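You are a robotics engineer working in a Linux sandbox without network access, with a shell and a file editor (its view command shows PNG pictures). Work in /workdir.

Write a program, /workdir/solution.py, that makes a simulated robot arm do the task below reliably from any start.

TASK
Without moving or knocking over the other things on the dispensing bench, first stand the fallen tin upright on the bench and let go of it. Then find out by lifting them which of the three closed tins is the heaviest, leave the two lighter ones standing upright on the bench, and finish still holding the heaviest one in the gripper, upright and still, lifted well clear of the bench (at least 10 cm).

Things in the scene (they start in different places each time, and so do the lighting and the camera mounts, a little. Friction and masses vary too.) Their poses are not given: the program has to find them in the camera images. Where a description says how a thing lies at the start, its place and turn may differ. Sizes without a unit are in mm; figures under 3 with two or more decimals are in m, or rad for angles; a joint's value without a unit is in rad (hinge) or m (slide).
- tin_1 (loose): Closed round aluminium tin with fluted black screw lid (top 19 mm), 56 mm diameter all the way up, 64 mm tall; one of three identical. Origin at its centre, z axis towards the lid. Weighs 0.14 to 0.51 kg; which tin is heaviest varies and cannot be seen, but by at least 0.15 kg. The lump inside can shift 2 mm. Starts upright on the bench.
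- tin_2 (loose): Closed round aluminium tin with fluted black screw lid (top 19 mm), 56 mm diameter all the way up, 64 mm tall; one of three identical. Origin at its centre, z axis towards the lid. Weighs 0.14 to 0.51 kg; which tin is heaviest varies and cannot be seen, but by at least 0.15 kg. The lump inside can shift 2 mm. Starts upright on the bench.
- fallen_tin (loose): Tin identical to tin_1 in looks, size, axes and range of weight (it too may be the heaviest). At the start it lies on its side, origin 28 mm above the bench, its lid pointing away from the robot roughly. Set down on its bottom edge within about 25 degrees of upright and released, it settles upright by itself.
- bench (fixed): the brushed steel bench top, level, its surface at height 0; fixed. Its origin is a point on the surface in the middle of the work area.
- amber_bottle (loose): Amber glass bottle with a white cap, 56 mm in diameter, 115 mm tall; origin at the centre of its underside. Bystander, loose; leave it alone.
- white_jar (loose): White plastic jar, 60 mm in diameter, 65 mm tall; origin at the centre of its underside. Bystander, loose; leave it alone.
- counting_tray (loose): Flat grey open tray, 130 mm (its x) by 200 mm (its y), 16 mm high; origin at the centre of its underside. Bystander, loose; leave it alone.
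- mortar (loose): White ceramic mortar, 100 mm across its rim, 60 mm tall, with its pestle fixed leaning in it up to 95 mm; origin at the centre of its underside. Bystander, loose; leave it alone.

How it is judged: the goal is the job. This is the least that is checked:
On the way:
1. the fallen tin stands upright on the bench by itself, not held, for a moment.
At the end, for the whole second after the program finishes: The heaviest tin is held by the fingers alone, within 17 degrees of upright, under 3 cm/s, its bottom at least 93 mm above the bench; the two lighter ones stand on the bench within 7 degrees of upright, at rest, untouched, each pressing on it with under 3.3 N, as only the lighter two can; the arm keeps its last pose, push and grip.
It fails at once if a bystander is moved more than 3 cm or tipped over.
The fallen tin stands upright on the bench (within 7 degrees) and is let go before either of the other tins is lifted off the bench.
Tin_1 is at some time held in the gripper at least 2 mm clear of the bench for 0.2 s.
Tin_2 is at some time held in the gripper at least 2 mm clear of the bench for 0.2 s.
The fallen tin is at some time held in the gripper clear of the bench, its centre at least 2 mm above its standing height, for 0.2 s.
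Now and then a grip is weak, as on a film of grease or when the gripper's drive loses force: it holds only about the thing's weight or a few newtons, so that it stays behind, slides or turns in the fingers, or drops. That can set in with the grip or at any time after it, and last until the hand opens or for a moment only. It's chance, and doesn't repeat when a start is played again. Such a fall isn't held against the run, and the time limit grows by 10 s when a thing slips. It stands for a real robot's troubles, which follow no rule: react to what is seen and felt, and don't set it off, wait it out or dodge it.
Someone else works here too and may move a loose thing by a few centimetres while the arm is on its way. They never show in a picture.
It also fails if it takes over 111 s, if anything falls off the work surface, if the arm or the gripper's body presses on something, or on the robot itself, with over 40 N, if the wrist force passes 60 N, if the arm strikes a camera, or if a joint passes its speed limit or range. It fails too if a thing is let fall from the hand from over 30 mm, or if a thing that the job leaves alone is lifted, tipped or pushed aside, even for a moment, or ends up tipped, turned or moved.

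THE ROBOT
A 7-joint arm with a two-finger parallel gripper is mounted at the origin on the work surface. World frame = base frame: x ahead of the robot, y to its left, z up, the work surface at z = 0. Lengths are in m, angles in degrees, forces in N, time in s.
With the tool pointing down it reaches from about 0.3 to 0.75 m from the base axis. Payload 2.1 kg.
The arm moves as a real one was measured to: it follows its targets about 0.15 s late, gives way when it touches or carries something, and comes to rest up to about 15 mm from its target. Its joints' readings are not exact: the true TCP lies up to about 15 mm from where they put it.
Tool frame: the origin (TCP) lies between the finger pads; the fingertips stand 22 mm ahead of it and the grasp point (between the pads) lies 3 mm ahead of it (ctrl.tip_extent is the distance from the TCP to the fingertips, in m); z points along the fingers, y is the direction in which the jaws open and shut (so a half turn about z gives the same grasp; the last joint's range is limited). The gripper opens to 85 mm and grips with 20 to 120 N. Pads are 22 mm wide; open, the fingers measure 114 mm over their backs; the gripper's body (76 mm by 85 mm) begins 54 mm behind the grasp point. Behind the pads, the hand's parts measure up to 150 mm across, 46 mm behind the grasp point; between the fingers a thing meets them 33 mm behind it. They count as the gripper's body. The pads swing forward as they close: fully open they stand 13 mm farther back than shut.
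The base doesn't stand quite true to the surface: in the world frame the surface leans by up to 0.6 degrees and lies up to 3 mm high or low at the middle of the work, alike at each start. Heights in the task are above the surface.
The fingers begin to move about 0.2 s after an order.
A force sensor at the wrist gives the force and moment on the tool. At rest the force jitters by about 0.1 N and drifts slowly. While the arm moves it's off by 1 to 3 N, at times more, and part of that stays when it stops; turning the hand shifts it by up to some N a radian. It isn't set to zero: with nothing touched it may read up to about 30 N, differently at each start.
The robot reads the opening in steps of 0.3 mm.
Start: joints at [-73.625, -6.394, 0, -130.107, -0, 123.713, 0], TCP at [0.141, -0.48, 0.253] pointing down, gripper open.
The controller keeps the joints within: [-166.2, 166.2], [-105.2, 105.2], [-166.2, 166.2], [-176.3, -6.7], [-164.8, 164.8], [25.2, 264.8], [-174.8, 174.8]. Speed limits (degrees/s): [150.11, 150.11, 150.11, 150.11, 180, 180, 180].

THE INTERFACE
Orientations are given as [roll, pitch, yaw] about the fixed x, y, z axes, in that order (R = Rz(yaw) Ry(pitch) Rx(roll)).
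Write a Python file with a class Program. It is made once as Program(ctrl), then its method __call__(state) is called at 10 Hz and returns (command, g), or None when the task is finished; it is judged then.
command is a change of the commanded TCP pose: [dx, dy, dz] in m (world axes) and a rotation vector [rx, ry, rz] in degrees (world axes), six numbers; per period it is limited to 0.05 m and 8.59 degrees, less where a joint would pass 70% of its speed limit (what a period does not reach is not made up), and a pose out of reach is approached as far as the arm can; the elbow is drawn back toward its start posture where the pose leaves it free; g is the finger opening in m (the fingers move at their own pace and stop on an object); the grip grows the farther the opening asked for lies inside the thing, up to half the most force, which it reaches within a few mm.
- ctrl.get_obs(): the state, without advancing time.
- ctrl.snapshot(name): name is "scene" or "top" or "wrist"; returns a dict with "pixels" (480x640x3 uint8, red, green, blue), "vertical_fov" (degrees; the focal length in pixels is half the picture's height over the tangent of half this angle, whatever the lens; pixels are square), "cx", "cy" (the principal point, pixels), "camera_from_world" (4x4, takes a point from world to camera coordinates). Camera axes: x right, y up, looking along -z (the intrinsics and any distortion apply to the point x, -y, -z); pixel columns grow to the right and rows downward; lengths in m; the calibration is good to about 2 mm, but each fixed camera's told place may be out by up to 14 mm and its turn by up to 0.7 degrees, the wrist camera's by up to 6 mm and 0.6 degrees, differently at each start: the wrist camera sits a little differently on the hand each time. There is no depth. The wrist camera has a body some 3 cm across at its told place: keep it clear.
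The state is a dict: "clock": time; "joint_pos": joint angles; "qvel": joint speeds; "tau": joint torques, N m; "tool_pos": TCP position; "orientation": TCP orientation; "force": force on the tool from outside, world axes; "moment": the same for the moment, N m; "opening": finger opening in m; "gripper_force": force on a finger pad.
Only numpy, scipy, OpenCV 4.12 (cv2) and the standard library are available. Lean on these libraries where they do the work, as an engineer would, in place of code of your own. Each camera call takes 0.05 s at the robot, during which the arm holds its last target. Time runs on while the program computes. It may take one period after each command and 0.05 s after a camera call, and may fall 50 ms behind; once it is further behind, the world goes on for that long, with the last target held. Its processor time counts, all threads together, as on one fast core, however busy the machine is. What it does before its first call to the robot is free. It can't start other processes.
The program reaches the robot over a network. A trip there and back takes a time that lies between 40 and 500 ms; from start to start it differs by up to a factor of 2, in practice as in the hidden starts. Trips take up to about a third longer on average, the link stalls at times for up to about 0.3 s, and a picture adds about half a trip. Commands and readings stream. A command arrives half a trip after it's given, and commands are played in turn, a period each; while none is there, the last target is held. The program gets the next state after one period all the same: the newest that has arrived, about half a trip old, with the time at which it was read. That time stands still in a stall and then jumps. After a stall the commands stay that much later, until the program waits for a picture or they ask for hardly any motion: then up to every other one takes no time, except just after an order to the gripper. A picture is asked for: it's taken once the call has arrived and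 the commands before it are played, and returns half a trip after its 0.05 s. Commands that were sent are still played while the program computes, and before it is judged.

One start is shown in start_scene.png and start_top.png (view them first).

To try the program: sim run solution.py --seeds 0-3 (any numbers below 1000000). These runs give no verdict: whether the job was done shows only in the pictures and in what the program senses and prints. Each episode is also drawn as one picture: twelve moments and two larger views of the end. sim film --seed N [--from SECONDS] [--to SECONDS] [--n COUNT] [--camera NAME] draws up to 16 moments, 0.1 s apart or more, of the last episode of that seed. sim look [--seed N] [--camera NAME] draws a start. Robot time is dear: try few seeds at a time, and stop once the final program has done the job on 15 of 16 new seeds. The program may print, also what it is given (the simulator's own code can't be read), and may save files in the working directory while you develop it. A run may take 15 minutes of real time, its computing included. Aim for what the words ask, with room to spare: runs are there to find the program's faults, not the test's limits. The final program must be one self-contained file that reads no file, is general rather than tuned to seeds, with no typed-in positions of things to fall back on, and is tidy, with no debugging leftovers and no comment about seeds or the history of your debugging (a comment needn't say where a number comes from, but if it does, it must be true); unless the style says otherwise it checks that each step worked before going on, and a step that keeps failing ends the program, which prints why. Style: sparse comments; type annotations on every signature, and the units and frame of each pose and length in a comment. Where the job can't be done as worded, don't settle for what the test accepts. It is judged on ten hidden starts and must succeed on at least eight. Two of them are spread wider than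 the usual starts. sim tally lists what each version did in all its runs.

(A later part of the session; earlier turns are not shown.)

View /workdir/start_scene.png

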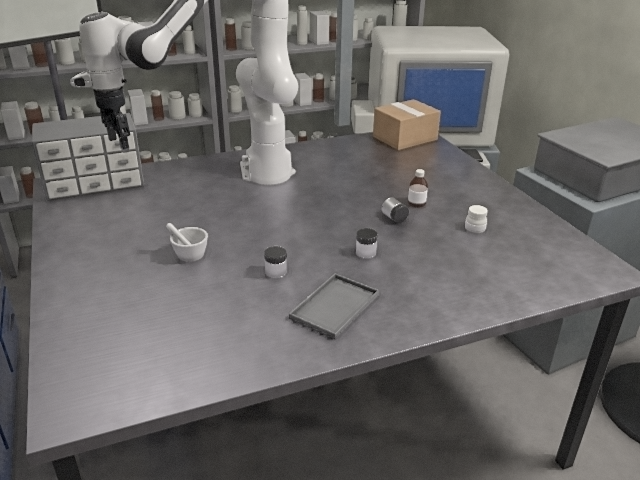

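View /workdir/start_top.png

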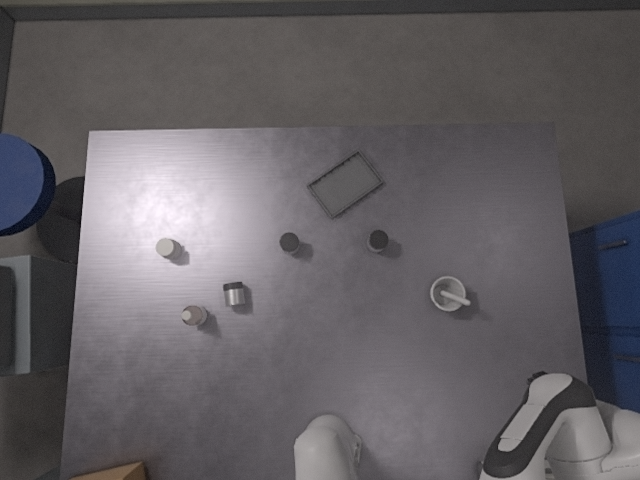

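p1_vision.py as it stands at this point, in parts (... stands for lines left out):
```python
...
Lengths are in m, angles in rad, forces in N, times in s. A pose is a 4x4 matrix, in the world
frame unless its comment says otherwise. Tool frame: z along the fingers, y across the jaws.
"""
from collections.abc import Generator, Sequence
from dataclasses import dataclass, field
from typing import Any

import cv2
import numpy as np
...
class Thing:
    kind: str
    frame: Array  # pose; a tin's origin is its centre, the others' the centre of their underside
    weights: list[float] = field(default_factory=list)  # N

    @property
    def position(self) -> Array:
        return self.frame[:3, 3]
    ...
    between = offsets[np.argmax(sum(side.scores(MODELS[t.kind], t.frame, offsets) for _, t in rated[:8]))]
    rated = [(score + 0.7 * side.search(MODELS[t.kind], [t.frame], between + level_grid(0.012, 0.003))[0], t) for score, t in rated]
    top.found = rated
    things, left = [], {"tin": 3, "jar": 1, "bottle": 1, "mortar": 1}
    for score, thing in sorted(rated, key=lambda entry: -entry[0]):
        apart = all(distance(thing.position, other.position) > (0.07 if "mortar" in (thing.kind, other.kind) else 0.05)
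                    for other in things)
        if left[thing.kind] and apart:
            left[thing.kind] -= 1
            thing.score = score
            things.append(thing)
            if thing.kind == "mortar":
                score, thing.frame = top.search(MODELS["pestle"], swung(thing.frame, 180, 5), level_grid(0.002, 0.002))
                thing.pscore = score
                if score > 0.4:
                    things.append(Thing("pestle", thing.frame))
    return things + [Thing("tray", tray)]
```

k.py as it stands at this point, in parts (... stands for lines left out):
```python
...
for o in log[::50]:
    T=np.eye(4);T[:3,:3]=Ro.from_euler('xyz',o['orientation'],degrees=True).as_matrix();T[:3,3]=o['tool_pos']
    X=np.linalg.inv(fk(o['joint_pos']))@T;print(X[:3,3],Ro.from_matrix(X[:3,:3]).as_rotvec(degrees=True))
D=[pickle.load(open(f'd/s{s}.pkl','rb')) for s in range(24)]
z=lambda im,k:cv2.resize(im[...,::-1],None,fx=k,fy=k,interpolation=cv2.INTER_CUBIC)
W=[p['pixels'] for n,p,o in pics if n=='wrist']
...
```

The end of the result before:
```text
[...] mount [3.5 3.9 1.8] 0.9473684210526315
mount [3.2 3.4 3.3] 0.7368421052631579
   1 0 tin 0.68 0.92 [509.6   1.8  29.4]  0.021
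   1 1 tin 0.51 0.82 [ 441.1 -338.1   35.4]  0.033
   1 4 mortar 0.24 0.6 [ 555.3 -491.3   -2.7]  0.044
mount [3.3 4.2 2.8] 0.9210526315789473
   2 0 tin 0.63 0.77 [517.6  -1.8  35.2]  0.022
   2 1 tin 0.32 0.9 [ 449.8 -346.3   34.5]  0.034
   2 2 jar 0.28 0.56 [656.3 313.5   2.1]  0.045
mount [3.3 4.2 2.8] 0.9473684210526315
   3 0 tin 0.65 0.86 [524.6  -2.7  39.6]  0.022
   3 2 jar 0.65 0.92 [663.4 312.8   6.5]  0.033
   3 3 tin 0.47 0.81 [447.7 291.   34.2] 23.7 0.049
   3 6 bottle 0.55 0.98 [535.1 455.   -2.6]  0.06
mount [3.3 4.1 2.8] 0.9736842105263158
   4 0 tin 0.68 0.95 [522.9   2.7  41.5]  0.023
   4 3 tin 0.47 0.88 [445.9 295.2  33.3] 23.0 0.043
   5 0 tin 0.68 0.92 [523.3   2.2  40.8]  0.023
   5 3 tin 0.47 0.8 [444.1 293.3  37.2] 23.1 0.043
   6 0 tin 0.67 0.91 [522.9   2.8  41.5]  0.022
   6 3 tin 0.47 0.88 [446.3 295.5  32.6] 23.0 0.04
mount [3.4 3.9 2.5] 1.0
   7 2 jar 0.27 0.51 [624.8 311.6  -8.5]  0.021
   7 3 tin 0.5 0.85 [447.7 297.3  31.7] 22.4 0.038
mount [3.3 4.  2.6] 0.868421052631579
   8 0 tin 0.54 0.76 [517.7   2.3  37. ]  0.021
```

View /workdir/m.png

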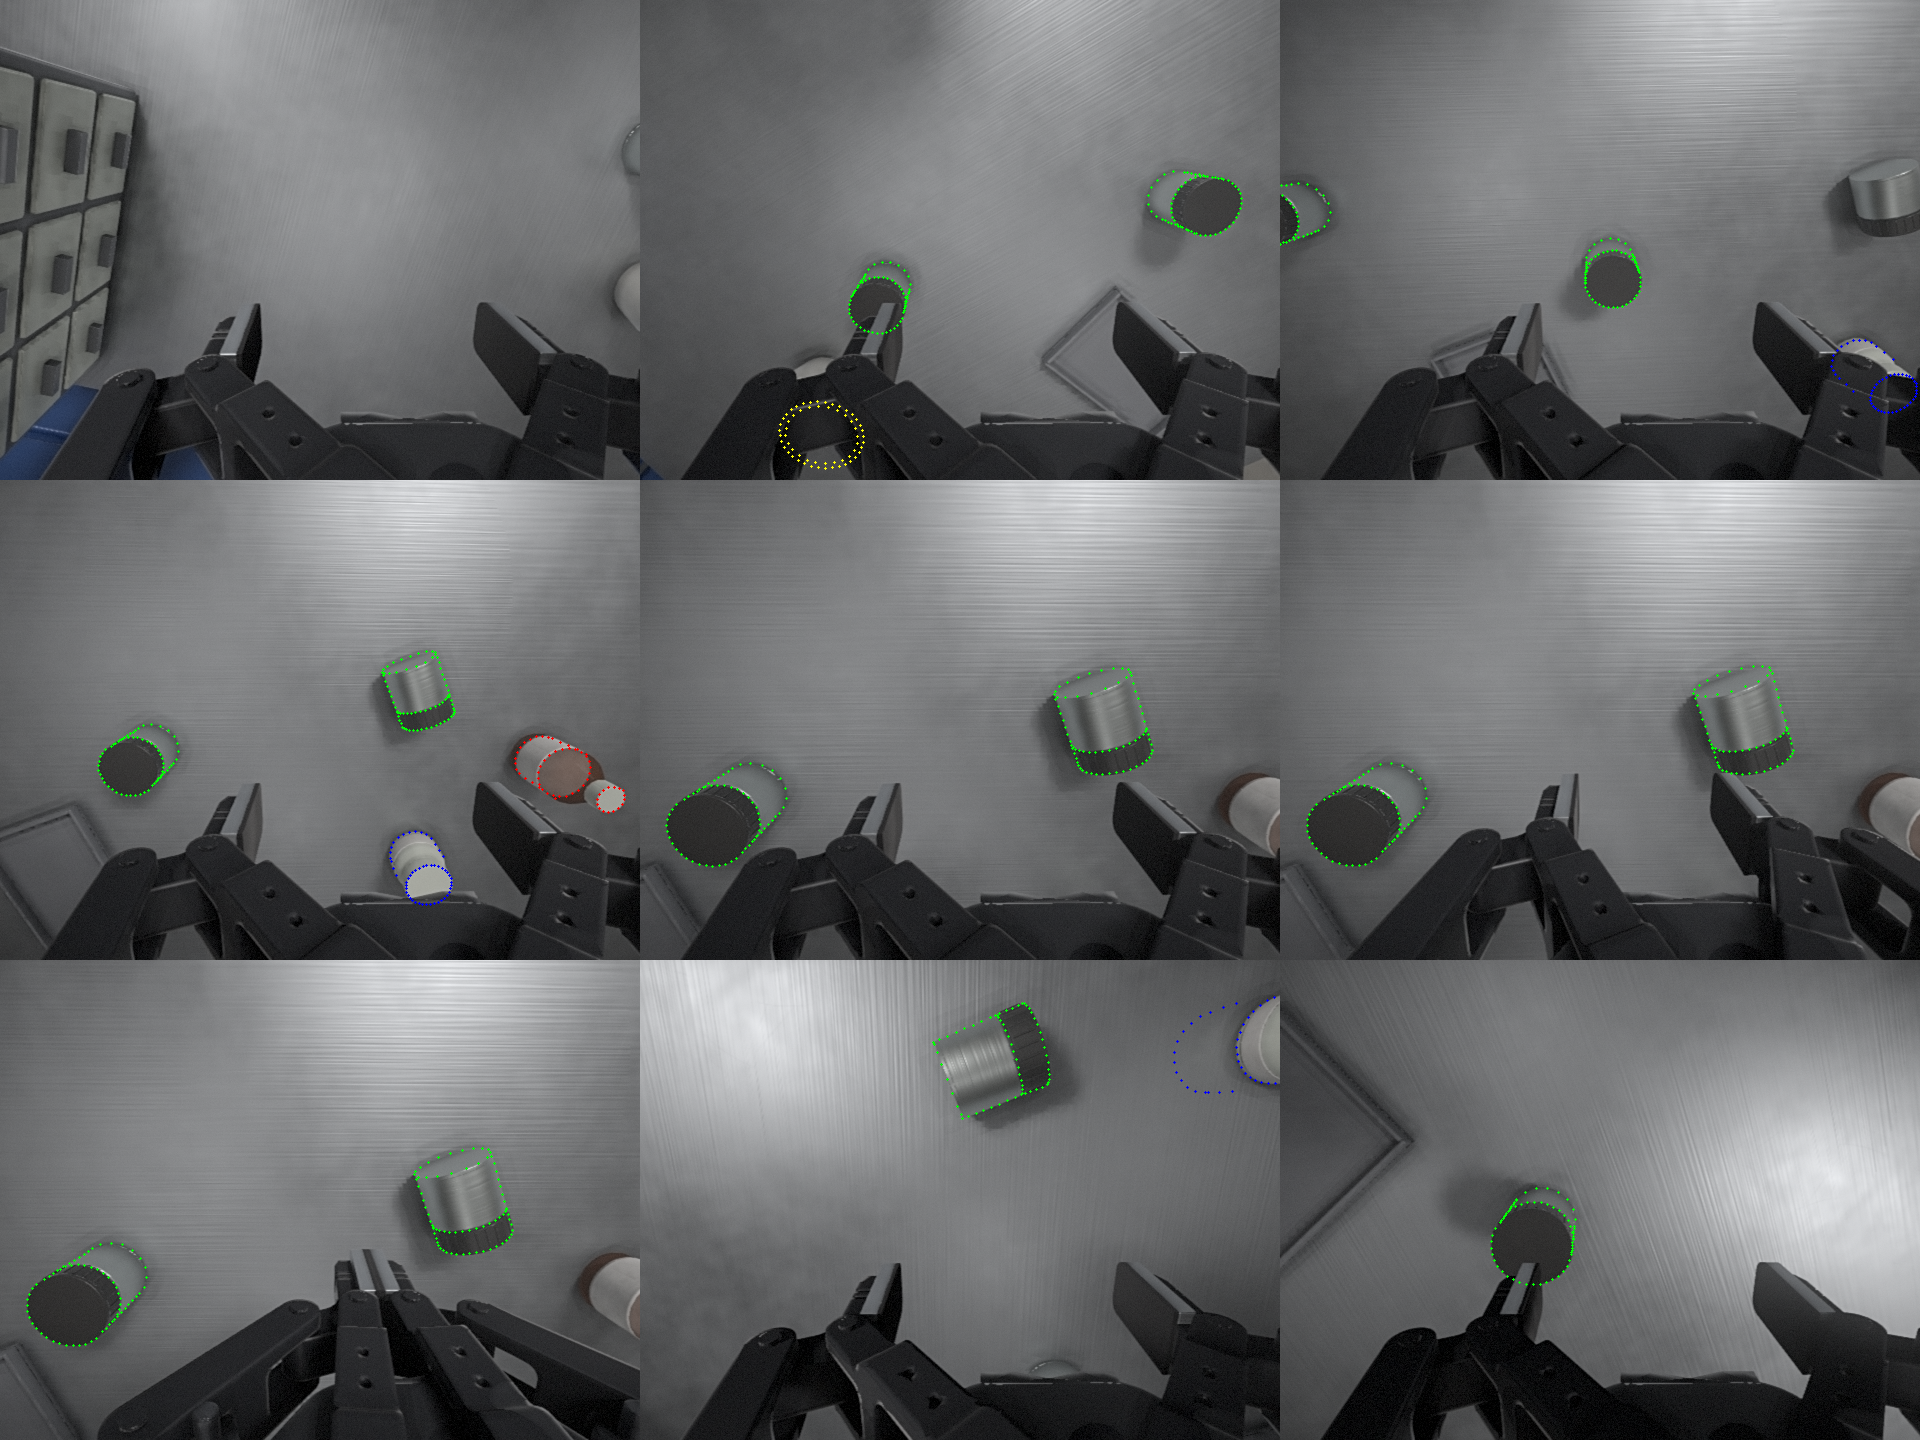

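```bash
cd /workdir; python3 - <<'E'
s=open('p1_vision.py').read()
s=s.replace('''    weights: list[float] = field(default_factory=list)  # N
''','''    weights: list[float] = field(default_factory=list)  # N
    seen_close: bool = False
''')
i=s.index('    top.found')
s=s[:i]+'''    things, left = [], {"tin": 3, "jar": 1, "bottle": 1, "mortar": 1}
    for _, thing in sorted(rated, key=lambda entry: -entry[0]):
        apart = all(distance(thing.position, other.position) > (0.07 if "mortar" in (thing.kind, other.kind) else 0.05)
                    for other in things)
        if left[thing.kind] and apart:
            left[thing.kind] -= 1
            things.append(thing)
        if thing.kind == "mortar" and thing in things:
            score, thing.frame = top.search(MODELS["pestle"], swung(thing.frame, 180, 5), level_grid(0.002, 0.002))
            thing.pestle_found = score > 0.42
    return things + [Thing("tray", tray)]
'''
s=s.replace("    seen_close: bool = False\n","    seen_close: bool = False\n    pestle_found: bool = False\n")
s=s.replace("from collections.abc import Generator, Sequence\n","from collections.abc import Generator, Sequence\n").replace("from typing import Any\n","from functools import cache\nfrom itertools import product\nfrom typing import Any\n")
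s+='''

def find_tin(view: View, tin: Thing, others: Sequence[Thing], reach: float, any_way_up: bool) -> Array | None:
    """The tin's pose in a wrist picture, within reach (m) of where it was; None if it isn't there."""
    floor = tin.position - Z * (TIN_HALF if tin.upright else TIN_RADIUS)
    scale = np.linalg.norm(view.eye - tin.position)
    offsets = level_grid(reach, 0.014 * scale)
    for other in others:
        if other.kind != "tray":
            offsets = offsets[np.linalg.norm((tin.position + offsets - other.position)[:, :2], axis=1) > 0.04]
    groups = [[tin.frame] if tin.upright else swung(tin.frame, 24, 8)]
    if any_way_up:
        fallen = swung(pose(lying(0), floor + TIN_RADIUS * Z), 180, 12)
        groups = [[pose(np.eye(3), floor + TIN_HALF * Z)], fallen[:10], fallen[10:20], fallen[20:30]]
    fits = []
    for frames in groups if len(offsets) else []:
        _, frame = view.search(MODELS["tin"], frames, offsets)
        upright = frame[2, 2] > 0.9
        sight = (view.eye - frame[:3, 3]) / scale
        nearby = np.vstack([level_grid(0.015 * scale, 0.005 * scale) + d * sight for d in (-0.012, -0.006, 0, 0.006, 0.012)])
        _, frame = view.search(MODELS["tin"], [frame] if upright else swung(frame, 6, 3), nearby)
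        share, frame = view.refine(MODELS["tin"], frame, np.r_[0.005, 0.005, 0.006, 0.008, 0.008, 0.08], (6, 3))
        score = view.scores(MODELS["tin"], frame, np.zeros((1, 3)))[0]
        frame = pose(np.eye(3) if upright else lying(heading_of(frame[:3, 2])), frame[:3, 3])
        lid = np.median(colours(view, frame, 0.02 * spokes(12) + 0.025 * Z))
        print("  fit", upright, round(share, 2), round(score, 2), lid, (frame[:3, 3] * 1000).round(1), round(np.degrees(heading_of(frame[:3, 2])), 1))  #DBG
        if share > 0.55 and score > 0.2 and lid < 115:
            fits.append((share + score, frame))
    return max(fits, key=lambda fit: fit[0])[1] if fits else None


def find_held(view: View, tool: Array, expected: Array) -> Array | None:
    """The held tin's pose in the tool frame, allowing for a slide or turn between the pads."""
    offsets = level_grid(0.03, 0.0015)[:, [0, 2, 1]] @ tool[:3, :3].T
    before = tool @ expected
    best_share, best = 0.0, before
    for degrees in ([0], range(-24, 25, 6), range(-90, 91, 10)):
        frames = [moved(before, np.r_[0, 0, 0, tool[:3, 1] * np.radians(a)]) for a in degrees]
        score, frame = view.search(MODELS["tin"], frames, offsets)
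        share, frame = view.refine(MODELS["tin"], frame, np.r_[[0.003] * 3, [0.04] * 3], (7, 4))
        print("  held", round(share, 2), round(score, 2), (difference(before, frame) * np.r_[[1000] * 3, [57.3] * 3]).round(1))  #DBG
        if share > best_share:
            best_share, best = share, frame
        if best_share > 0.7:
            break
    return np.linalg.inv(tool) @ best if best_share > 0.45 else None
'''
open('p1_vision.py','w').write(s)
E
cat > p2_plan.py <<'E'


# ---- The hand and the arm. A stance is [x, y, z, yaw, tilt]: the TCP (m, world frame), the tool's
# turn about the vertical, and the fingers' swing from straight down towards the yaw's direction. ----

JOINT_LOW = np.radians([-166.2, -105.2, -166.2, -176.3, -164.8, 25.2, -174.8])
JOINT_HIGH = np.radians([166.2, 105.2, 166.2, -6.7, 164.8, 264.8, 174.8])
LINKS = [pose(turn(X * np.radians(twist)), [a, 0, 0]) @ pose(np.eye(3), d * Z) for a, d, twist in  # m, m, degrees
         [(0, 0.333, 0), (0, 0, -90), (0, 0.316, 90), (0.0825, 0, 90), (-0.0825, 0.384, -90), (0, 0, 90), (0.088, 0, 90)]]
TOOL_LENGTH = 0.2584  # m, from the last joint's frame to the TCP
GRIP_DEPTH = 0.009  # m, a held tin's centre ahead of the TCP


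def tool_pose(stance: Array) -> Array:
    cy, sy, ct, st = np.cos(stance[3]), np.sin(stance[3]), np.cos(stance[4]), np.sin(stance[4])
    return pose(np.array([[cy * ct, sy, cy * st], [sy * ct, -cy, sy * st], [st, 0, -ct]]), stance[:3])


def raised(stance: Array, height: float) -> Array:
    return stance + np.r_[0, 0, height, 0, 0]


def wrapped(angle: float) -> float:
    return (angle + np.pi) % (2 * np.pi) - np.pi


def stance_at(position: Array, yaw: float, tilt: float) -> Array:
    """The stance, its yaw counted from the arm's own direction so that the last joint doesn't wind up."""
    return np.r_[position, heading_of(position) + wrapped(yaw - heading_of(position)), tilt]


def between(start: Array, end: Array, shares: Array) -> Array:
    """Stances along the way, sweeping around the base."""
    a, b = (np.r_[np.hypot(s[0], s[1]), heading_of(s), s[2:]] for s in (start, end))
    polar = a + np.outer(shares, b - a)
    return np.c_[polar[:, 0] * np.cos(polar[:, 1]), polar[:, 0] * np.sin(polar[:, 1]), polar[:, 2:]]


def loft(front: Sequence[float], back: Sequence[float]) -> Array:
    """Points over a solid between two rectangles, each (z, least y, most y, half x) in m, tool frame."""
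    count = 2 + int(abs(front[0] - back[0]) / 0.015)
    return np.array([[x, y, z] for z, low, high, half in np.linspace(front, back, count)
                     for x in np.linspace(-half, half, 2 + int(half / 0.013))
                     for y in np.linspace(low, high, 2 + int((high - low) / 0.025))])


@cache
def hand_parts(opening: float) -> list[Array]:
    """Convex parts of the fingers and the palm (m, tool frame)."""
    pad, knuckle = opening / 2, opening / 2 + 0.0257
    joint = np.sqrt(0.0666 ** 2 - (knuckle - 0.0132) ** 2) - 0.0796
    tip = joint + 0.051
    finger = [loft((tip, pad, pad + 0.009, 0.0115), (tip - 0.038, pad, pad + 0.009, 0.0115)),
              loft((tip - 0.01, pad + 0.006, pad + 0.0145, 0.008), (tip - 0.036, pad + 0.006, pad + 0.0145, 0.011)),
              loft((tip - 0.034, pad + 0.004, pad + 0.018, 0.014), (joint + 0.003, pad + 0.008, knuckle + 0.007, 0.014)),
              loft((joint + 0.004, knuckle - 0.014, knuckle + 0.006, 0.02), (-0.074, 0.006, 0.035, 0.02)),
              loft((joint + 0.003, knuckle - 0.02, knuckle + 0.007, 0.014), (-0.095, 0.03, 0.071, 0.014))]
    palm = loft((-0.064, -0.043, 0.043, 0.021), (-0.09, -0.043, 0.043, 0.038))
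    return finger + [part * [1, -1, 1] for part in finger] + [palm]


@cache
def hand_points(opening: float) -> Array:
    """The fingers, the gripper's body, the flange and the camera (m, tool frame)."""
    camera = loft((-0.1, -0.01, 0.05, 0.02), (-0.145, -0.01, 0.05, 0.02)) - 0.069 * X
    body = loft((-0.051, -0.043, 0.043, 0.038), (-0.09, -0.043, 0.043, 0.038))
    flange = [radius * spokes(12) - depth * Z for radius, depth in ((0.045, 0.12), (0.05, 0.15), (0.055, 0.19))]
    return np.vstack([*hand_parts(opening), camera, body, *flange])


def tin_points(frame: Array) -> Array:
    return transform(frame, np.vstack([TIN_RADIUS * spokes(16) + h * Z for h in (-TIN_HALF, 0, TIN_HALF)]))


def blocks(things: Sequence[Thing]) -> Array:
    """Rounded blocks that cover the things: x, y, turn, half length, half width, radius, top (m, rad, world)."""
    rows = []
    for thing in things:
        x, y, z = thing.position
        angle, doubt = heading_of(thing.frame[:3, 0]), 0.0 if thing.seen_close else 0.006
        if thing.kind == "tray":
            shapes = [(0, 0.065, 0.1, 0.003, 0.016)]
        elif thing.kind == "jar":
            shapes = [(0, 0, 0, 0.03, 0.045), (0, 0, 0, 0.027, 0.065)]
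        elif thing.kind == "bottle":
            shapes = [(0, 0, 0, 0.028, 0.08), (0, 0, 0, 0.022, 0.095), (0, 0, 0, 0.014, 0.115)]
        elif thing.kind == "mortar":
            shapes = [(0, 0, 0, 0.051, 0.06), (0.04, 0.02, 0, 0.014, 0.097) if thing.pestle_found else (0, 0, 0, 0.07, 0.097)]
        elif thing.upright:
            shapes = [(0, 0, 0, TIN_RADIUS, TIN_HALF)]
        else:
            angle, shapes = heading_of(thing.frame[:3, 2]), [(0, TIN_HALF, TIN_RADIUS, 0, TIN_RADIUS)]
        rows += [(x + along * np.cos(angle), y + along * np.sin(angle), angle, length, width, radius + doubt, z + top)
                 for along, length, width, radius, top in shapes]
    return np.array(rows)


def clearance(points: Array, obstacles: Array) -> float:
    """Least distance (m) from the points to the blocks; negative inside one."""
    x, y, angle, length, width, radius, top = obstacles.T
    dx, dy = points[:, :1] - x, points[:, 1:2] - y
    u = np.abs(dx * np.cos(angle) + dy * np.sin(angle)) - length
    v = np.abs(dy * np.cos(angle) - dx * np.sin(angle)) - width
    aside, above = np.hypot(u.clip(0), v.clip(0)) - radius, points[:, 2:] - top
    return float((np.hypot(aside.clip(0), above.clip(0)) + np.maximum(aside, above).clip(max=0)).min())


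def hand_clearance(stance: Array, opening: float, obstacles: Array) -> float:
    return clearance(transform(tool_pose(stance), hand_points(opening)), obstacles)


def joint_frames(joints: Array) -> Array:
    frames, frame = [], np.eye(4)
    for link, c, s in zip(LINKS, np.cos(joints), np.sin(joints)):
        frame = frame @ link @ np.array([[c, -s, 0, 0], [s, c, 0, 0], [0, 0, 1, 0], [0, 0, 0, 1]])
        frames.append(frame)
    return np.array(frames)


def reachable(stance: Array, obstacles: Array) -> bool:
    """Whether the arm takes the stance well inside its limits, with its wrist clear of everything."""
    azimuth = heading_of(stance)
    joints = np.array([azimuth, 0.25, 0, -2.2, 0, 2.45, azimuth - stance[3]])
    start = np.array([0.52 * np.cos(azimuth), 0.52 * np.sin(azimuth), 0.07, stance[3], 0])
    for step in between(start, stance, np.minimum(np.arange(12) / 6, 1)):
        frames = joint_frames(joints)
        tool = shifted(frames[-1], frames[-1, :3, 2] * TOOL_LENGTH)
        error = difference(tool, tool_pose(step))
        jacobian = np.vstack([np.cross(frames[:, :3, 2], tool[:3, 3] - frames[:, :3, 3]).T, frames[:, :3, 2].T])
        drift = -0.3 * joints[2] * np.eye(7)[2]
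        joints = joints + drift + jacobian.T @ np.linalg.solve(jacobian @ jacobian.T + 1e-4 * np.eye(6), error - jacobian @ drift)
    wrist = frames[5, :3, 3]
    spare = np.radians([12, 12, 12, 14, 12, 12, 15]), np.radians([12, 12, 12, 42, 12, 25, 15])
    return bool(np.linalg.norm(error) < 0.004 and np.all(joints > JOINT_LOW + spare[0]) and np.all(joints < JOINT_HIGH - spare[1])
                and np.hypot(*wrist[:2]) > 0.22 and wrist[2] > 0.11 and clearance(wrist[None], obstacles) > 0.11)


@dataclass
class Grasp:
    stance: Array
    opening: float  # m, on the way in
    width: float  # m, between the pads when holding
    room: float  # m, between the hand and its nearest neighbour
    can_stand: bool = False


STEEPEST = np.radians(55)  # most tilt of the hand at the bench
LEAN_ALLOWED = np.radians(10.5)  # most lean of a tin that is set down to stand


def plan_grasp(tin: Thing, obstacles: Array, yaw_now: float) -> Grasp | None:
    """The best reachable grasp: much room, and for a fallen tin tilted far enough to stand it up."""
    options = []  # cost (m of room), stance, opening, width, can_stand
    if tin.upright:
        for swing, rise, opening in product(np.radians(np.arange(-100, 101, 10)), (0, 0.008), (OPEN, 0.072)):
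            stance = stance_at(tin.position + (GRIP_DEPTH + rise) * Z, heading_of(tin.position) + swing, 0)
            cost = 0.003 * abs(stance[3] - yaw_now) + 0.002 * abs(swing) + 0.7 * rise + 0.9 * (OPEN - opening)
            options.append((cost, stance, opening, 2 * TIN_RADIUS, False))
    else:
        axis, heading = tin.frame[:3, 2], heading_of(tin.frame[:3, 2])
        for degrees, flip, slide, opening in product((45, 40, 35, 30, 25, 12, 0, -15, -30), (0, 1), (0, 0.009, -0.009),
                                                     (OPEN, 0.076, 0.068)):
            tilt = np.radians(degrees)
            place = tin.position + slide * axis + GRIP_DEPTH * (np.sin(tilt) * axis + np.cos(tilt) * Z)
            can_stand = np.pi / 2 - tilt <= STEEPEST + LEAN_ALLOWED
            cost = 0.0002 * abs(degrees - 40) if can_stand else 0.016 + 0.0001 * abs(degrees)
            options.append((cost + 0.4 * abs(slide) + 0.45 * (OPEN - opening) + 0.002 * flip,
                            stance_at(place, heading + flip * np.pi, tilt if flip else -tilt), opening, 2 * TIN_RADIUS, can_stand))
        for side in (-1, 1):
            options.append((0.024, stance_at(tin.position + 0.003 * Z, heading + side * np.pi / 2, 0), OPEN, 2 * TIN_HALF, False))
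    ranked = []
    for cost, stance, opening, width, can_stand in options:
        room = hand_clearance(stance, opening, obstacles)
        if room > 0.001:
            ranked.append((cost + 1.5 * max(0.008 - room, 0) - min(room, 0.028), Grasp(stance, opening, width, room, can_stand)))
    refused = set()
    for _, grasp in sorted(ranked, key=lambda entry: entry[0]):
        if tuple(grasp.stance[3:].round(2)) not in refused and reachable(grasp.stance, obstacles):
            return grasp
        refused.add(tuple(grasp.stance[3:].round(2)))
    return None


def resting(spot: Array, yaw: float, tilt: float, held: Array, level: float) -> Array:
    """The stance that puts the held tin (pose in the tool frame) on the bench at the spot (m, world)."""
    tin = tool_pose(np.r_[0, 0, 0, yaw, tilt]) @ held
    return stance_at(np.r_[spot[:2] - tin[:2, 3], level - tin_points(tin)[:, 2].min()], yaw, tilt)


def tilt_for(held: Array, stand: bool) -> float | None:
    """The hand's tilt that has the held tin upright, or else level; None if it can't be stood up."""
    upright = wrapped(np.arctan2(held[0, 2], -held[2, 2]))
    if stand:
        return float(np.clip(upright, -STEEPEST, STEEPEST)) if abs(upright) < STEEPEST + LEAN_ALLOWED + 0.06 else None
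    if abs(held[1, 2]) > 0.7:
        return 0.0
    return float(np.clip(upright - np.copysign(np.pi / 2, upright), -STEEPEST, STEEPEST))


def plan_placing(now: Array, held: Array, stand: bool, level: float, obstacles: Array) -> Array | None:
    """A stance that sets the held tin down nearby in the open, upright or lying ready for a tilted grasp."""
    tilt, ranked = tilt_for(held, stand), []
    radii = np.arange(0.42, 0.67, 0.04) if stand else np.arange(0.38, 0.55, 0.04)
    for radius, azimuth in product(radii, np.radians(np.arange(-40, 41, 5))):
        spot = radius * np.array([np.cos(azimuth), np.sin(azimuth), 0])
        free = clearance((spot + level * Z)[None], obstacles) - 0.045
        for swing in np.radians(np.arange(-135, 136, 15)) if free > 0.02 else []:
            cost = distance(spot, now) + 0.05 * abs(azimuth + swing - now[3]) + 0.03 * abs(swing)
            ranked.append((cost + 6 * max(0.07 - free, 0), spot, azimuth + swing))
    ranked.sort(key=lambda entry: entry[0])
    for needed in (0.045, 0.02):
        for _, spot, yaw in ranked[:500]:
            stance = resting(spot, yaw, tilt, held, level)
            stances = [stance]
            if not stand:
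                heading = heading_of((tool_pose(stance) @ held)[:3, 2])
                if abs(wrapped(heading - heading_of(spot))) > np.radians(110):
                    continue
                stances.append(stance_at(spot + (level + 0.035) * Z, heading, np.radians(-40)))
            if all(hand_clearance(s, OPEN, obstacles) > needed for s in stances) and all(reachable(s, obstacles) for s in stances):
                return stance
    return None


def plan_route(start: Array, end: Array, points: Array, obstacles: Array, margin: float, floor: float) -> list[Array]:
    """Up, across and down, as low as keeps the points (m, tool frame) margin (m) from things and above floor (m)."""
    for height in [-1.0, *np.arange(max(start[2], end[2]), 0.3, 0.02)]:
        corners = [np.r_[s[:2], max(s[2], height), s[3:]] for s in (start, end)]
        swept = (transform(tool_pose(s), points) for s in between(*corners, np.linspace(0, 1, 14)))
        if all(p[:, 2].min() > floor and clearance(p, obstacles) > margin for p in swept):
            break
    return [*corners, end]
E
cat > p3_task.py <<'E'


# ---- The job ----

class Setback(Exception):
    """A step didn't work; it can be tried again."""


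class GiveUp(Exception):
    """The job can't be finished."""


class Program:
    def __init__(self, ctrl: Any) -> None:
        self.ctrl = ctrl
        self.state: dict = {}
        self.things: list[Thing] = []
        self.stance = np.zeros(5)  # where the commands sent so far lead
        self.pending = np.zeros(6)  # m and rad, world axes: tracking error to make up in the next move
        self.opening = OPEN  # m, as ordered
        self.held: Array | None = None  # held tin's pose in the tool frame
        self.mount = np.zeros(3)  # m, camera axes: error of the wrist camera's told place
        self.tool_in_camera = np.eye(4)  # TCP's pose in the wrist camera's told frame
        self.level = 0.0  # m, the bench's height near the hand as the arm measures it
        self.steps = self.run()

    def __call__(self, state: dict) -> tuple[Array, float] | None:
        self.state = state
        try:
            return next(self.steps, None)
        except GiveUp as reason:
            print(f"Giving up: {reason}.")
            return None

    def say(self, text: str) -> None:
        print(f"{self.state['clock']:5.1f} s: {text}")

    @property
    def tins(self) -> list[Thing]:
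        return [thing for thing in self.things if thing.kind == "tin"]

    def others(self, tin: Thing | None) -> list[Thing]:
        return [thing for thing in self.things if thing is not tin]

    def tool(self) -> Array:
        """The TCP's measured pose."""
        return pose(Rotation.from_euler("xyz", self.state["orientation"], degrees=True).as_matrix(), self.state["tool_pos"])

    # Motion

    def send(self, change: Array) -> Steps:
        yield np.r_[change[:3], np.degrees(change[3:])], self.opening

    def wait(self, periods: int) -> Steps:
        for _ in range(periods):
            yield from self.send(np.zeros(6))

    def settle(self) -> Steps:
        """Wait until fresh readings show the arm at rest."""
        yield from self.wait(3)
        for _ in range(25):
            before = self.state
            yield from self.wait(1)
            elapsed = self.state["clock"] - before["clock"]
            if elapsed > 0 and np.linalg.norm(self.state["tool_pos"] - before["tool_pos"]) < 0.005 * elapsed:
                return

    def mean_force(self, count: int) -> Steps:
        """Mean upward force (N) over fresh readings."""
        readings = {}
        while len(readings) < count:
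            yield from self.wait(1)
            readings[self.state["clock"]] = self.state["force"][2]
        return float(np.mean(list(readings.values())))

    def note_error(self, tool: Array) -> None:
        """Have the next move make up how far the resting tool (pose) is from its stance."""
        self.pending = difference(tool, tool_pose(self.stance))
        if np.linalg.norm(self.pending[3:]) < np.radians(2.5):
            self.pending[3:] = 0

    def move(self, end: Array, speed: float = 0.28, guard: float = 18.0) -> Steps:
        """Go to a stance at a mean speed (m/s); a change of force over guard (N) or a lost tin stops it."""
        start, pending, force = self.stance, self.pending, np.array(self.state["force"])
        length = np.linalg.norm(end[:3] - start[:3]) + np.linalg.norm(pending[:3])
        twist = max(abs(end[3] - start[3]), abs(end[3] - heading_of(end) - start[3] + heading_of(start)))
        angle = np.hypot(twist, 1.5 * (end[4] - start[4])) + np.linalg.norm(pending[3:])
        if length < 0.0005 and angle < 0.005:
            return
        duration = max(length / speed, np.sqrt(6 * length), angle / 1.1, np.sqrt(1.2 * angle), 0.3)
        shares = np.linspace(0, 1, int(np.ceil(duration / PERIOD)) + 1)
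        shares = shares ** 2 * (3 - 2 * shares)
        self.pending = np.zeros(6)
        for stance, part in zip(between(start, end, shares[1:]), np.diff(shares)):
            change = difference(tool_pose(self.stance), tool_pose(stance)) + part * pending
            self.stance = stance
            yield from self.send(change)
            if np.linalg.norm(self.state["force"] - force) > guard:
                yield from self.recoil()
                raise Setback("the hand met something")
            self.check_grip()

    def recoil(self) -> Steps:
        """Take the target back to just above where the hand is."""
        back = self.state["tool_pos"] + 0.005 * Z - self.stance[:3]
        self.stance = self.stance + np.r_[back, 0, 0]
        for _ in range(2):
            yield from self.send(np.r_[back / 2, 0, 0, 0])

    def check_grip(self) -> None:
        if self.held is not None and self.state["opening"] < 2 * TIN_RADIUS - 0.008:
            self.held = None
            raise Setback("the tin dropped out of the fingers")

    def travel(self, end: Array, ignore: Thing | None, margin: float, floor: float) -> Steps:
        points = hand_points(OPEN)[::2]
        if self.held is not None:
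            points = np.vstack([points, tin_points(self.held)])
        for stance in plan_route(self.stance, end, points, blocks(self.others(ignore)), margin, floor):
            yield from self.move(stance)

    def set_fingers(self, opening: float) -> Steps:
        """Order an opening (m) and wait until the fingers have got there or stand on the tin."""
        self.opening = opening
        for _ in range(25):
            before = self.state
            yield from self.wait(1)
            gap = self.state["opening"]
            pressing = opening == SQUEEZE and self.state["gripper_force"] > 1 and abs(gap - before["opening"]) < 0.0005
            if abs(gap - opening) < 0.002 or pressing and self.state["clock"] > before["clock"]:
                return

    # Seeing

    def picture(self) -> tuple[View, Array]:
        """A wrist picture with the hand masked, and the TCP's pose at that moment."""
        shot = self.ctrl.snapshot("wrist")
        self.state = self.ctrl.get_obs()
        view = View(shot, 3.0, self.mount)
        tool = np.linalg.inv(shot["camera_from_world"]) @ self.tool_in_camera
        for part in hand_parts(round(float(np.clip(self.state["opening"], 0, OPEN)), 3)):
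            view.hide(transform(tool, part))
        return view, tool

    def calibrate(self) -> None:
        """Correct the wrist camera's told place by where it shows the open pads."""
        shot = self.ctrl.snapshot("wrist")
        view, tool, pads = View(shot, 2.0), self.tool(), pad_edges()
        self.tool_in_camera = shot["camera_from_world"] @ tool
        _, seen = view.search(pads, [tool], np.vstack([level_grid(0.01, 0.001) + h * Z for h in np.linspace(-0.006, 0.006, 7)]))
        share, seen = view.refine(pads, seen, np.r_[[0.004] * 3, [1e-5] * 3], (5, 3))
        if share > 0.6:
            self.mount = view.camera[:3, :3].T @ (tool - seen)[:3, 3]
        else:
            self.say("the pads weren't seen clearly; using the wrist camera's told place")

    def take_stock(self) -> None:
        """Survey the bench with the fixed cameras; tins that are already known keep their weights."""
        for _ in range(3):
            things = survey(*(View(self.ctrl.snapshot(name), 1.0) for name in ("top", "scene")))
            tins = [thing for thing in things if thing.kind == "tin"]
            if len(tins) == 3 and (self.things or sum(tin.upright for tin in tins) == 2):
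                break
        else:
            raise GiveUp("the three tins weren't found")
        if self.things:
            gaps = [[np.sqrt(distance(old.position, new.position) + 0.01) for new in tins] for old in self.tins]
            for old, index in zip(self.tins, linear_sum_assignment(gaps)[1]):
                old.frame, old.seen_close = tins[index].frame, False
            tins = self.tins
        self.things = tins + [thing for thing in things if thing.kind != "tin"]

    def look_around(self, view: View, tin: Thing, offset: Array) -> None:
        """Update the tin's neighbours; offset (m, world) is how far the tin was from its expected place."""
        first = not any(thing.seen_close for thing in self.things)
        offsets = [offset]
        for thing in self.others(tin):
            if thing.kind == "tray" or distance(thing.position, tin.position) > 0.24:
                continue
            model, guess = MODELS[thing.kind], shifted(thing.frame, offset * (1 if first else Z))
            guess[2, 3] = self.level + (0 if thing.kind != "tin" else TIN_HALF if thing.upright else TIN_RADIUS)
            outline = view.project(transform(guess, view.outline(model, guess)[0]))
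            if view.sample(view.hidden, outline[None], cv2.INTER_NEAREST).mean() > 0.45:
                continue
            score, frame = view.search(model, [guess], level_grid(0.042, 0.003))
            share, frame = view.refine(model, frame, np.r_[0.004, 0.004, 0.002, [1e-4] * 3], (6, 3))
            print("  nb", thing.kind, round(score, 2), round(share, 2), ((frame - guess)[:3, 3] * 1000).round(1))  #DBG
            if score > 0.3 and share > 0.65 and distance(frame[:3, 3], tin.position) > 0.05:
                offsets.insert(0, (frame - thing.frame)[:3, 3])
                thing.frame, thing.seen_close = frame, True
        if first:
            common = np.median(offsets[:-1] if len(offsets) == 2 else offsets, axis=0)
            for thing in self.others(tin):
                if not thing.seen_close:
                    thing.frame = shifted(thing.frame, common)
        tin.seen_close = True

    def look_at(self, tin: Thing, reach: float, wide: bool = False) -> Steps:
        """Measure the tin with the wrist camera; returns how far (m, world) it was from its expected place."""
        yield from self.wait(3)
        view, tool = self.picture()
        self.note_error(tool)
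        frame = find_tin(view, tin, self.others(tin), reach, wide)
        if frame is None:
            raise Setback("the tin isn't where it was")
        offset, tin.frame = (frame - tin.frame)[:3, 3], frame
        self.level = tin.position[2] - (TIN_HALF if tin.upright else TIN_RADIUS)
        if wide:
            self.look_around(view, tin, offset)
        return offset

    def look_in_hand(self) -> tuple[bool, Array]:
        """Measure the held tin anew; returns whether it has stayed put in the fingers, and the TCP's pose."""
        view, tool = self.picture()
        self.check_grip()
        seen = find_held(view, tool, self.held)
        if seen is None:
            return False, tool
        slide, swing = np.linalg.norm((seen - self.held)[:3, 3]), np.linalg.norm((seen - self.held)[:3, 2])
        self.held = seen
        return bool(slide < 0.004 and swing < np.radians(6)), tool

    def hover(self, tin: Thing) -> Steps:
        """Go above the tin and see how it stands or lies; a lost one is sought with the fixed cameras."""
        for last_try in (False, True):
            grasp = plan_grasp(tin, blocks(self.others(tin)), self.stance[3])
            yaw = grasp.stance[3] if grasp else heading_of(tin.position)
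            place = tin.position + 0.025 * np.array([np.cos(yaw), np.sin(yaw), 0])
            place = np.r_[place[:2] * min(1, 0.72 / np.hypot(*place[:2])), self.level + 0.17]
            if distance(place, self.stance) > 0.12:
                yield from self.move(np.r_[self.stance[:2], max(self.stance[2], self.level + 0.15), self.stance[3:]])
            yield from self.travel(stance_at(place, yaw, 0), None, 0.025, self.level + 0.03)
            try:
                yield from self.look_at(tin, 0.085, wide=True)
                return
            except Setback:
                if last_try:
                    raise
            self.say("the tin is out of sight; surveying the bench")
            side = np.copysign(np.radians(65), self.stance[1])
            yield from self.move(np.r_[0.42 * np.cos(side), 0.42 * np.sin(side), 0.3, side, 0])
            yield from self.settle()
            self.note_error(self.tool())
            self.take_stock()

    # Handling

    def choose_grasp(self, tin: Thing) -> Grasp:
        grasp = plan_grasp(tin, blocks(self.others(tin)), self.stance[3])
        if grasp is None:
            raise Setback("no grasp is in reach and clear of the other things")
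        print("  grasp", np.degrees(grasp.stance[3:]).round(), grasp.opening, grasp.width, round(grasp.room, 4), grasp.can_stand)  #DBG
        return grasp

    def pick(self, tin: Thing) -> Steps:
        """Close the fingers on the tin; returns the grasp and the upward force (N) of the empty hand."""
        for _ in range(3):
            grasp, planned_for = self.choose_grasp(tin), tin.frame
            self.opening = grasp.opening
            yield from self.travel(raised(grasp.stance, 0.05), None, 0.006, self.level + 0.03)
            offset = yield from self.look_at(tin, 0.045)
            if np.linalg.norm(offset[:2]) < 0.008 and np.linalg.norm((tin.frame - planned_for)[:3, 2]) < np.radians(5):
                break
            self.say("the tin has moved")
        else:
            raise Setback("the tin keeps moving")
        target = grasp.stance + np.r_[offset, 0, 0]
        if np.linalg.norm((offset + self.pending[:3])[:2]) > 0.003:
            yield from self.move(raised(target, 0.05))
        yield from self.move(target, speed=0.045, guard=8)
        offset = yield from self.look_at(tin, 0.02)
        miss = offset + self.pending[:3]
        print("  miss", (miss * 1000).round(1))  #DBG
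        if np.linalg.norm(miss) > 0.012:
            raise Setback("the tin isn't between the pads")
        if np.linalg.norm(miss) > 0.003:
            yield from self.move(target + np.r_[offset, 0, 0], guard=8)
            yield from self.settle()
        self.pending = np.zeros(6)
        empty = yield from self.mean_force(3)
        yield from self.set_fingers(SQUEEZE)
        if abs(self.state["opening"] - grasp.width) > 0.005:
            raise Setback("the fingers didn't close on the tin")
        self.held = np.linalg.inv(self.tool()) @ tin.frame
        self.held[1, 3] = 0
        self.look_in_hand()
        return grasp, empty

    def set_down(self, tin: Thing, gap: float) -> Steps:
        """Lower the held tin, about gap (m) above the bench, until it is felt to touch, and let go."""
        yield from self.move(raised(self.stance, -max(gap - 0.006, 0)), speed=0.07, guard=12)
        hanging = self.state["force"][2]
        for _ in range(30):
            self.check_grip()
            if self.state["force"][2] > hanging + 3.5:
                break
            self.stance = raised(self.stance, -0.0012)
            yield from self.send(np.r_[-0.0012 * Z, 0, 0, 0])
        else:
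            raise Setback("the bench wasn't felt")
        self.stance = raised(self.stance, 0.003)
        yield from self.send(np.r_[0.003 * Z, 0, 0, 0])
        frame = self.tool() @ self.held
        print("  touch", round(1000 * (tin_points(frame)[:, 2].min() - self.level), 1), _, np.degrees(np.arccos(frame[2, 2])).round(1), self.state["joint_pos"].round())  #DBG
        if frame[2, 2] > 0.8:
            tin.frame = pose(np.eye(3), np.r_[frame[:2, 3], self.level + TIN_HALF])
        else:
            tin.frame = pose(lying(heading_of(frame[:3, 2])), np.r_[frame[:2, 3], self.level + TIN_RADIUS])
        self.held = None
        yield from self.release(tin)

    def release(self, tin: Thing) -> Steps:
        obstacles = blocks(self.others(tin))
        opening = next((w for w in (OPEN, 0.076) if hand_clearance(self.stance, w, obstacles) > 0.012), 0.068)
        yield from self.set_fingers(max(opening, min(self.state["opening"] + 0.01, OPEN)))
        if self.state["opening"] < self.opening - 0.004:
            raise GiveUp("the fingers don't open")
        yield from self.move(raised(self.stance, max(self.level + 0.11 - self.stance[2], 0)), speed=0.15)

    def height_held(self, tool: Array) -> float:
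        """Height (m) of the held tin's lowest point above the bench."""
        return float(tin_points(tool @ self.held)[:, 2].min() - self.level)

    def stand_up(self, tin: Thing) -> Steps:
        """Stand a fallen tin up; if it is too far or hemmed in for that, first lay it in the open."""
        grasp, _ = yield from self.pick(tin)
        yield from self.move(raised(self.stance, 0.025), speed=0.06)
        yield from self.wait(2)
        if not self.look_in_hand()[0]:
            raise Setback("the tin slipped as it was lifted")
        stand, obstacles = grasp.can_stand, blocks(self.others(tin))
        for _ in range(2):
            stand = stand and tilt_for(self.held, True) is not None
            place = plan_placing(self.stance, self.held, stand, self.level, obstacles)
            if place is None:
                raise Setback("there is no free place for the tin")
            self.say("standing the fallen tin up" if stand else "laying the fallen tin where it can be stood up")
            print("  place", place[:3].round(3), np.degrees(place[3:]).round())  #DBG
            yield from self.travel(raised(place, 0.028), tin, 0.018, self.level + 0.014)
            yield from self.wait(3)
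            steady, tool = self.look_in_hand()
            self.note_error(tool)
            if steady:
                break
            self.say("the tin slipped on the way")
            tin.frame = pose(tin.frame[:3, :3], np.r_[(tool @ self.held)[:2, 3], tin.position[2]])
        yield from self.set_down(tin, self.height_held(tool_pose(self.stance)) - 0.004)

    def weigh(self, tin: Thing) -> Steps:
        """Lift and weigh an upright tin, and keep it if it is the heaviest; returns whether it is kept."""
        _, empty = yield from self.pick(tin)
        yield from self.move(raised(self.stance, 0.022), speed=0.04)
        yield from self.settle()
        weight = empty - (yield from self.mean_force(5))
        steady, tool = self.look_in_hand()
        if not steady or self.height_held(tool) < 0.008 or weight < 0.6:
            raise Setback("the tin slipped as it was lifted")
        tin.weights.append(weight)
        self.say(f"tin {self.tins.index(tin) + 1} weighs {weight / 9.81:.2f} kg")
        if self.heaviest() is not tin or not all(other.upright for other in self.tins):
            yield from self.set_down(tin, self.height_held(tool))
            yield from self.look_at(tin, 0.06, wide=True)
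            return False
        yield from self.move(raised(self.stance, 0.13 - self.height_held(tool)), speed=0.09)
        yield from self.settle()
        steady, tool = self.look_in_hand()
        if not steady or self.height_held(tool) < 0.11 or (tool @ self.held)[2, 2] < np.cos(np.radians(9)):
            raise Setback("the tin slipped as it was raised")
        return True

    def recover(self, tin: Thing) -> Steps:
        """Get back to an open, empty hand above the bench, setting down a tin that is still held."""
        yield from self.settle()
        if self.held is not None:
            try:
                _, tool = self.look_in_hand()
                yield from self.set_down(tin, self.height_held(tool) - 0.004)
                return
            except Setback:
                if self.held is not None and self.height_held(self.tool()) > 0.02:
                    raise
        if self.opening == SQUEEZE:
            tin.frame = shifted(tin.frame, (self.state["tool_pos"] - tin.position) * [1, 1, 0])
        self.held = None
        yield from self.release(tin)

    # Deciding

    def by_weight(self) -> list[Thing]:
        return sorted(self.tins, key=lambda tin: -np.median(tin.weights))

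    def heaviest(self) -> Thing | None:
        """The heaviest tin, once all are weighed and it leads clearly or has been weighed often enough."""
        if not all(tin.weights for tin in self.tins):
            return None
        first, second, _ = self.by_weight()
        lead = np.median(first.weights) - np.median(second.weights)
        return first if lead > 0.8 or min(len(first.weights), len(second.weights)) > 1 else None

    def next_tin(self) -> Thing:
        due = [tin for tin in self.tins if not tin.upright] or [tin for tin in self.tins if not tin.weights]
        if due:
            return min(due, key=lambda tin: distance(tin.position, self.stance))
        return self.heaviest() or min(self.by_weight()[:2], key=lambda tin: len(tin.weights))

    def run(self) -> Steps:
        self.stance = stance_at(self.state["tool_pos"], np.radians(self.state["orientation"][2]), 0)
        self.calibrate()
        self.take_stock()
        setbacks, turns, tin, shaken = 0, 0, self.next_tin(), False
        while setbacks < 7 and turns < 6:
            try:
                if shaken:
                    yield from self.recover(tin)
                    shaken = False
                yield from self.hover(tin)
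                if not tin.upright:
                    turns += 1
                    yield from self.stand_up(tin)
                    continue
                if tin is self.next_tin() and (yield from self.weigh(tin)):
                    self.say(f"holding tin {self.tins.index(tin) + 1}, the heaviest")
                    return
                tin = self.next_tin()
            except Setback as reason:
                self.say(str(reason))
                setbacks, shaken, last = setbacks + 1, True, reason
        raise GiveUp(f"too many setbacks, the last being that {last}" if setbacks >= 7 else "the fallen tin won't stay upright")
E
cat > dbg_tail.py <<'E'


import pickle as _pk
_Base = Program
class _C:
    def __init__(s, c, o): s.c, s.o = c, o
    def get_obs(s): return s.c.get_obs()
    def snapshot(s, n):
        p = s.c.snapshot(n); s.o.pics.append((n, p, s.c.get_obs(), [(t.kind, t.frame.copy()) for t in s.o.things], s.o.held, s.o.mount)); return p
class Program(_Base):
    def __init__(s, c):
        s.pics, s.log = [], []
        super().__init__(_C(c, s))
    def __call__(s, st):
        try: r = super().__call__(st)
        except Exception:
            import traceback; print(traceback.format_exc()); r = None
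        s.log.append((dict(st), s.stance.copy(), s.opening))
        if r is None or (st['clock'] > 108 and not hasattr(s, 'k')):
            s.k = int(abs(s.log[0][0]['force'][0]) * 1e8) % 1000000
            print('KEY', s.k); _pk.dump((s.log, s.pics), open(f'd/run_{s.k}.pkl', 'wb'))
        return r
E
cat > build.sh <<'E'
cat p1_vision.py p2_plan.py p3_task.py > full.py
cat full.py dbg_tail.py > dev.py
grep -v '#DBG' full.py > solution.py
E
cat > go.sh <<'E'
sh build.sh; sim run ${2:-dev.py} --seeds $1 > last.log 2>&1
python3 - <<'P'
import re,os
t=open('last.log').read()
for b in re.split(r'(?m)^(?=seed \d+: )',t):
    m=re.match(r'seed (\d+):.*KEY (\d+)',b,re.S)
    if m and os.path.exists(f'd/run_{m[2]}.pkl'): os.rename(f'd/run_{m[2]}.pkl',f'd/r{m[1]}.pkl')
P
cat last.log >> all.log
E
sh build.sh; cat > tg.py <<'E'
from full import *
import pickle,time,os
if not os.path.exists('d/things.pkl'):
    pickle.dump([survey(*(View(pickle.load(open(f'd/s{s}.pkl','rb'))[n],1.) for n in('top','scene'))) for s in range(24)],open('d/things.pkl','wb'))
for s,th in enumerate(pickle.load(open('d/things.pkl','rb'))):
    for t in th: t.seen_close=t.kind!='tray'
    out=''
    for t in th:
        if t.kind!='tin':continue
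        ob=blocks([o for o in th if o is not t]);t0=time.process_time();g=plan_grasp(t,ob,0);t1=time.process_time()
        if t.upright: out+=f' U({g.room*1000:.0f},{g.opening},{t1-t0:.2f}s)';continue
        held=np.linalg.inv(tool_pose(g.stance))@t.frame
        p=plan_placing(g.stance,held,g.can_stand,0,ob)
        print(s,t.position[:2].round(2),round(np.degrees(heading_of(t.frame[:3,2]))),'|',np.degrees(g.stance[3:]).round(),g.opening,g.width,f'{g.room*1000:.0f}',g.can_stand,'|',p[:3].round(2),np.degrees(p[3:]).round(),f'{t1-t0:.2f} {time.process_time()-t1:.2f}',end='')
    print(out)
E
python3 tg.py
```

```text
0 [0.51 0.21] -40 | [-130.    0.] 0.085 0.064 31 False | [0.4  0.23 0.03] [-105.    0.] 0.03 0.01 U(62,0.085,0.02s) U(33,0.085,0.02s)
1 [0.43 0.32] 20 | [ 20. -40.] 0.085 0.056 38 True | [0.44 0.31 0.04] [20. 50.] 0.03 0.01 U(69,0.085,0.02s) U(38,0.085,0.02s)
2 [ 0.55 -0.06] -45 | [-45. -40.] 0.085 0.056 39 True | [ 0.53 -0.04  0.04] [-50.  50.] 0.03 0.01 U(53,0.085,0.02s) U(61,0.085,0.02s)
3 [0.35 0.25] 10 | [ 10. -40.] 0.085 0.056 64 True | [0.4  0.28 0.04] [20. 50.] 0.03 0.05 U(82,0.085,0.02s) U(45,0.085,0.02s)
4 [0.68 0.1 ] 0 | [  0. -12.] 0.085 0.056 29 False | [0.55 0.05 0.04] [  5. -12.] 0.05 0.01 U(55,0.085,0.02s) U(31,0.085,0.02s)
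5 [ 0.36 -0.21] -45 | [-45. -40.] 0.085 0.056 65 True | [ 0.43 -0.25  0.04] [-45.  50.] 0.03 0.07 U(43,0.085,0.02s) U(29,0.085,0.02s)
6 [ 0.55 -0.13] 25 | [25. 30.] 0.085 0.056 29 False | [ 0.5  -0.19  0.04] [25. 30.] 0.03 0.01 U(32,0.085,0.02s) U(30,0.085,0.02s)
7 [0.44 0.23] -10 | [-10. -25.] 0.085 0.056 28 True | [0.39 0.24 0.03] [-45.  55.] 0.03 0.07 U(43,0.085,0.02s) U(91,0.085,0.02s)
8 [ 0.57 -0.27] -20 | [-20. -30.] 0.085 0.056 72 True | [ 0.56 -0.26  0.04] [-25.  55.] 0.04 0.01 U(171,0.085,0.02s) U(29,0.085,0.02s)
9 [0.68 0.12] -45 | [-45. -30.] 0.085 0.056 60 True | [0.64 0.12 0.04] [-35.  55.] 0.04 0.01 U(87,0.085,0.02s) U(58,0.085,0.02s)
10 [0.61 0.15] -10 | [-10. -35.] 0.085 0.056 84 True | [0.59 0.16 0.04] [-15.  55.] 0.03 0.01 U(61,0.085,0.02s) U(33,0.085,0.02s)
11 [ 0.34 -0.26] 5 | [  5. -40.] 0.085 0.056 108 True | [ 0.37 -0.27  0.04] [25. 50.] 0.03 0.05 U(35,0.085,0.02s) U(31,0.085,0.02s)
12 [0.48 0.28] 10 | [ 10. -40.] 0.085 0.056 79 True | [0.5  0.29 0.04] [15. 50.] 0.03 0.01 U(30,0.085,0.02s) U(28,0.085,0.02s)
13 [0.65 0.29] 25 | [-65.   0.] 0.085 0.064 31 False | [0.47 0.27 0.03] [-60.   0.] 0.03 0.01 U(64,0.085,0.02s) U(81,0.085,0.02s)
14 [0.57 0.25] -15 | [-15. -40.] 0.085 0.056 39 True | [0.58 0.21 0.04] [ 5. 50.] 0.03 0.01 U(50,0.085,0.02s) U(91,0.085,0.02s)
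15 [ 0.5  -0.33] 20 | [-70.   0.] 0.085 0.064 9 False | [ 0.47 -0.27  0.03] [-60.   0.] 0.03 0.01 U(92,0.085,0.02s) U(92,0.085,0.02s)
16 [0.5  0.08] 25 | [ 25. -40.] 0.085 0.056 54 True | [0.49 0.08 0.04] [25. 50.] 0.03 0.01 U(88,0.085,0.02s) U(55,0.085,0.02s)
17 [ 0.39 -0.23] 5 | [  5. -40.] 0.085 0.056 75 True | [ 0.39 -0.23  0.04] [30. 50.] 0.03 0.02 U(85,0.085,0.02s) U(86,0.085,0.02s)
18 [ 0.44 -0.31] -15 | [-15. -25.] 0.085 0.056 27 True | [ 0.46 -0.27  0.04] [ 0. 55.] 0.03 0.02 U(84,0.085,0.02s) U(49,0.085,0.02s)
19 [0.42 0.29] 0 | [  0. -40.] 0.085 0.056 81 True | [0.4  0.29 0.04] [ 5. 50.] 0.03 0.01 U(51,0.085,0.02s) U(84,0.085,0.02s)
20 [ 0.4  -0.31] -25 | [-25. -30.] 0.085 0.056 32 True | [ 0.38 -0.32  0.04] [20. 55.] 0.03 0.06 U(74,0.085,0.02s) U(70,0.085,0.02s)
21 [ 0.43 -0.12] -10 | [-10. -40.] 0.085 0.056 75 True | [ 0.48 -0.13  0.04] [ 0. 50.] 0.03 0.04 U(62,0.085,0.02s) U(28,0.085,0.02s)
22 [ 0.51 -0.24] -25 | [-25. -40.] 0.085 0.056 34 True | [ 0.36 -0.21  0.04] [45. 50.] 0.03 0.07 U(85,0.085,0.02s) U(68,0.085,0.02s)
23 [ 0.56 -0.09] 0 | [ -0. -40.] 0.085 0.056 34 True | [ 0.49 -0.09  0.04] [ 5. 50.] 0.03 0.01 U(34,0.085,0.02s) U(68,0.085,0.02s)
```

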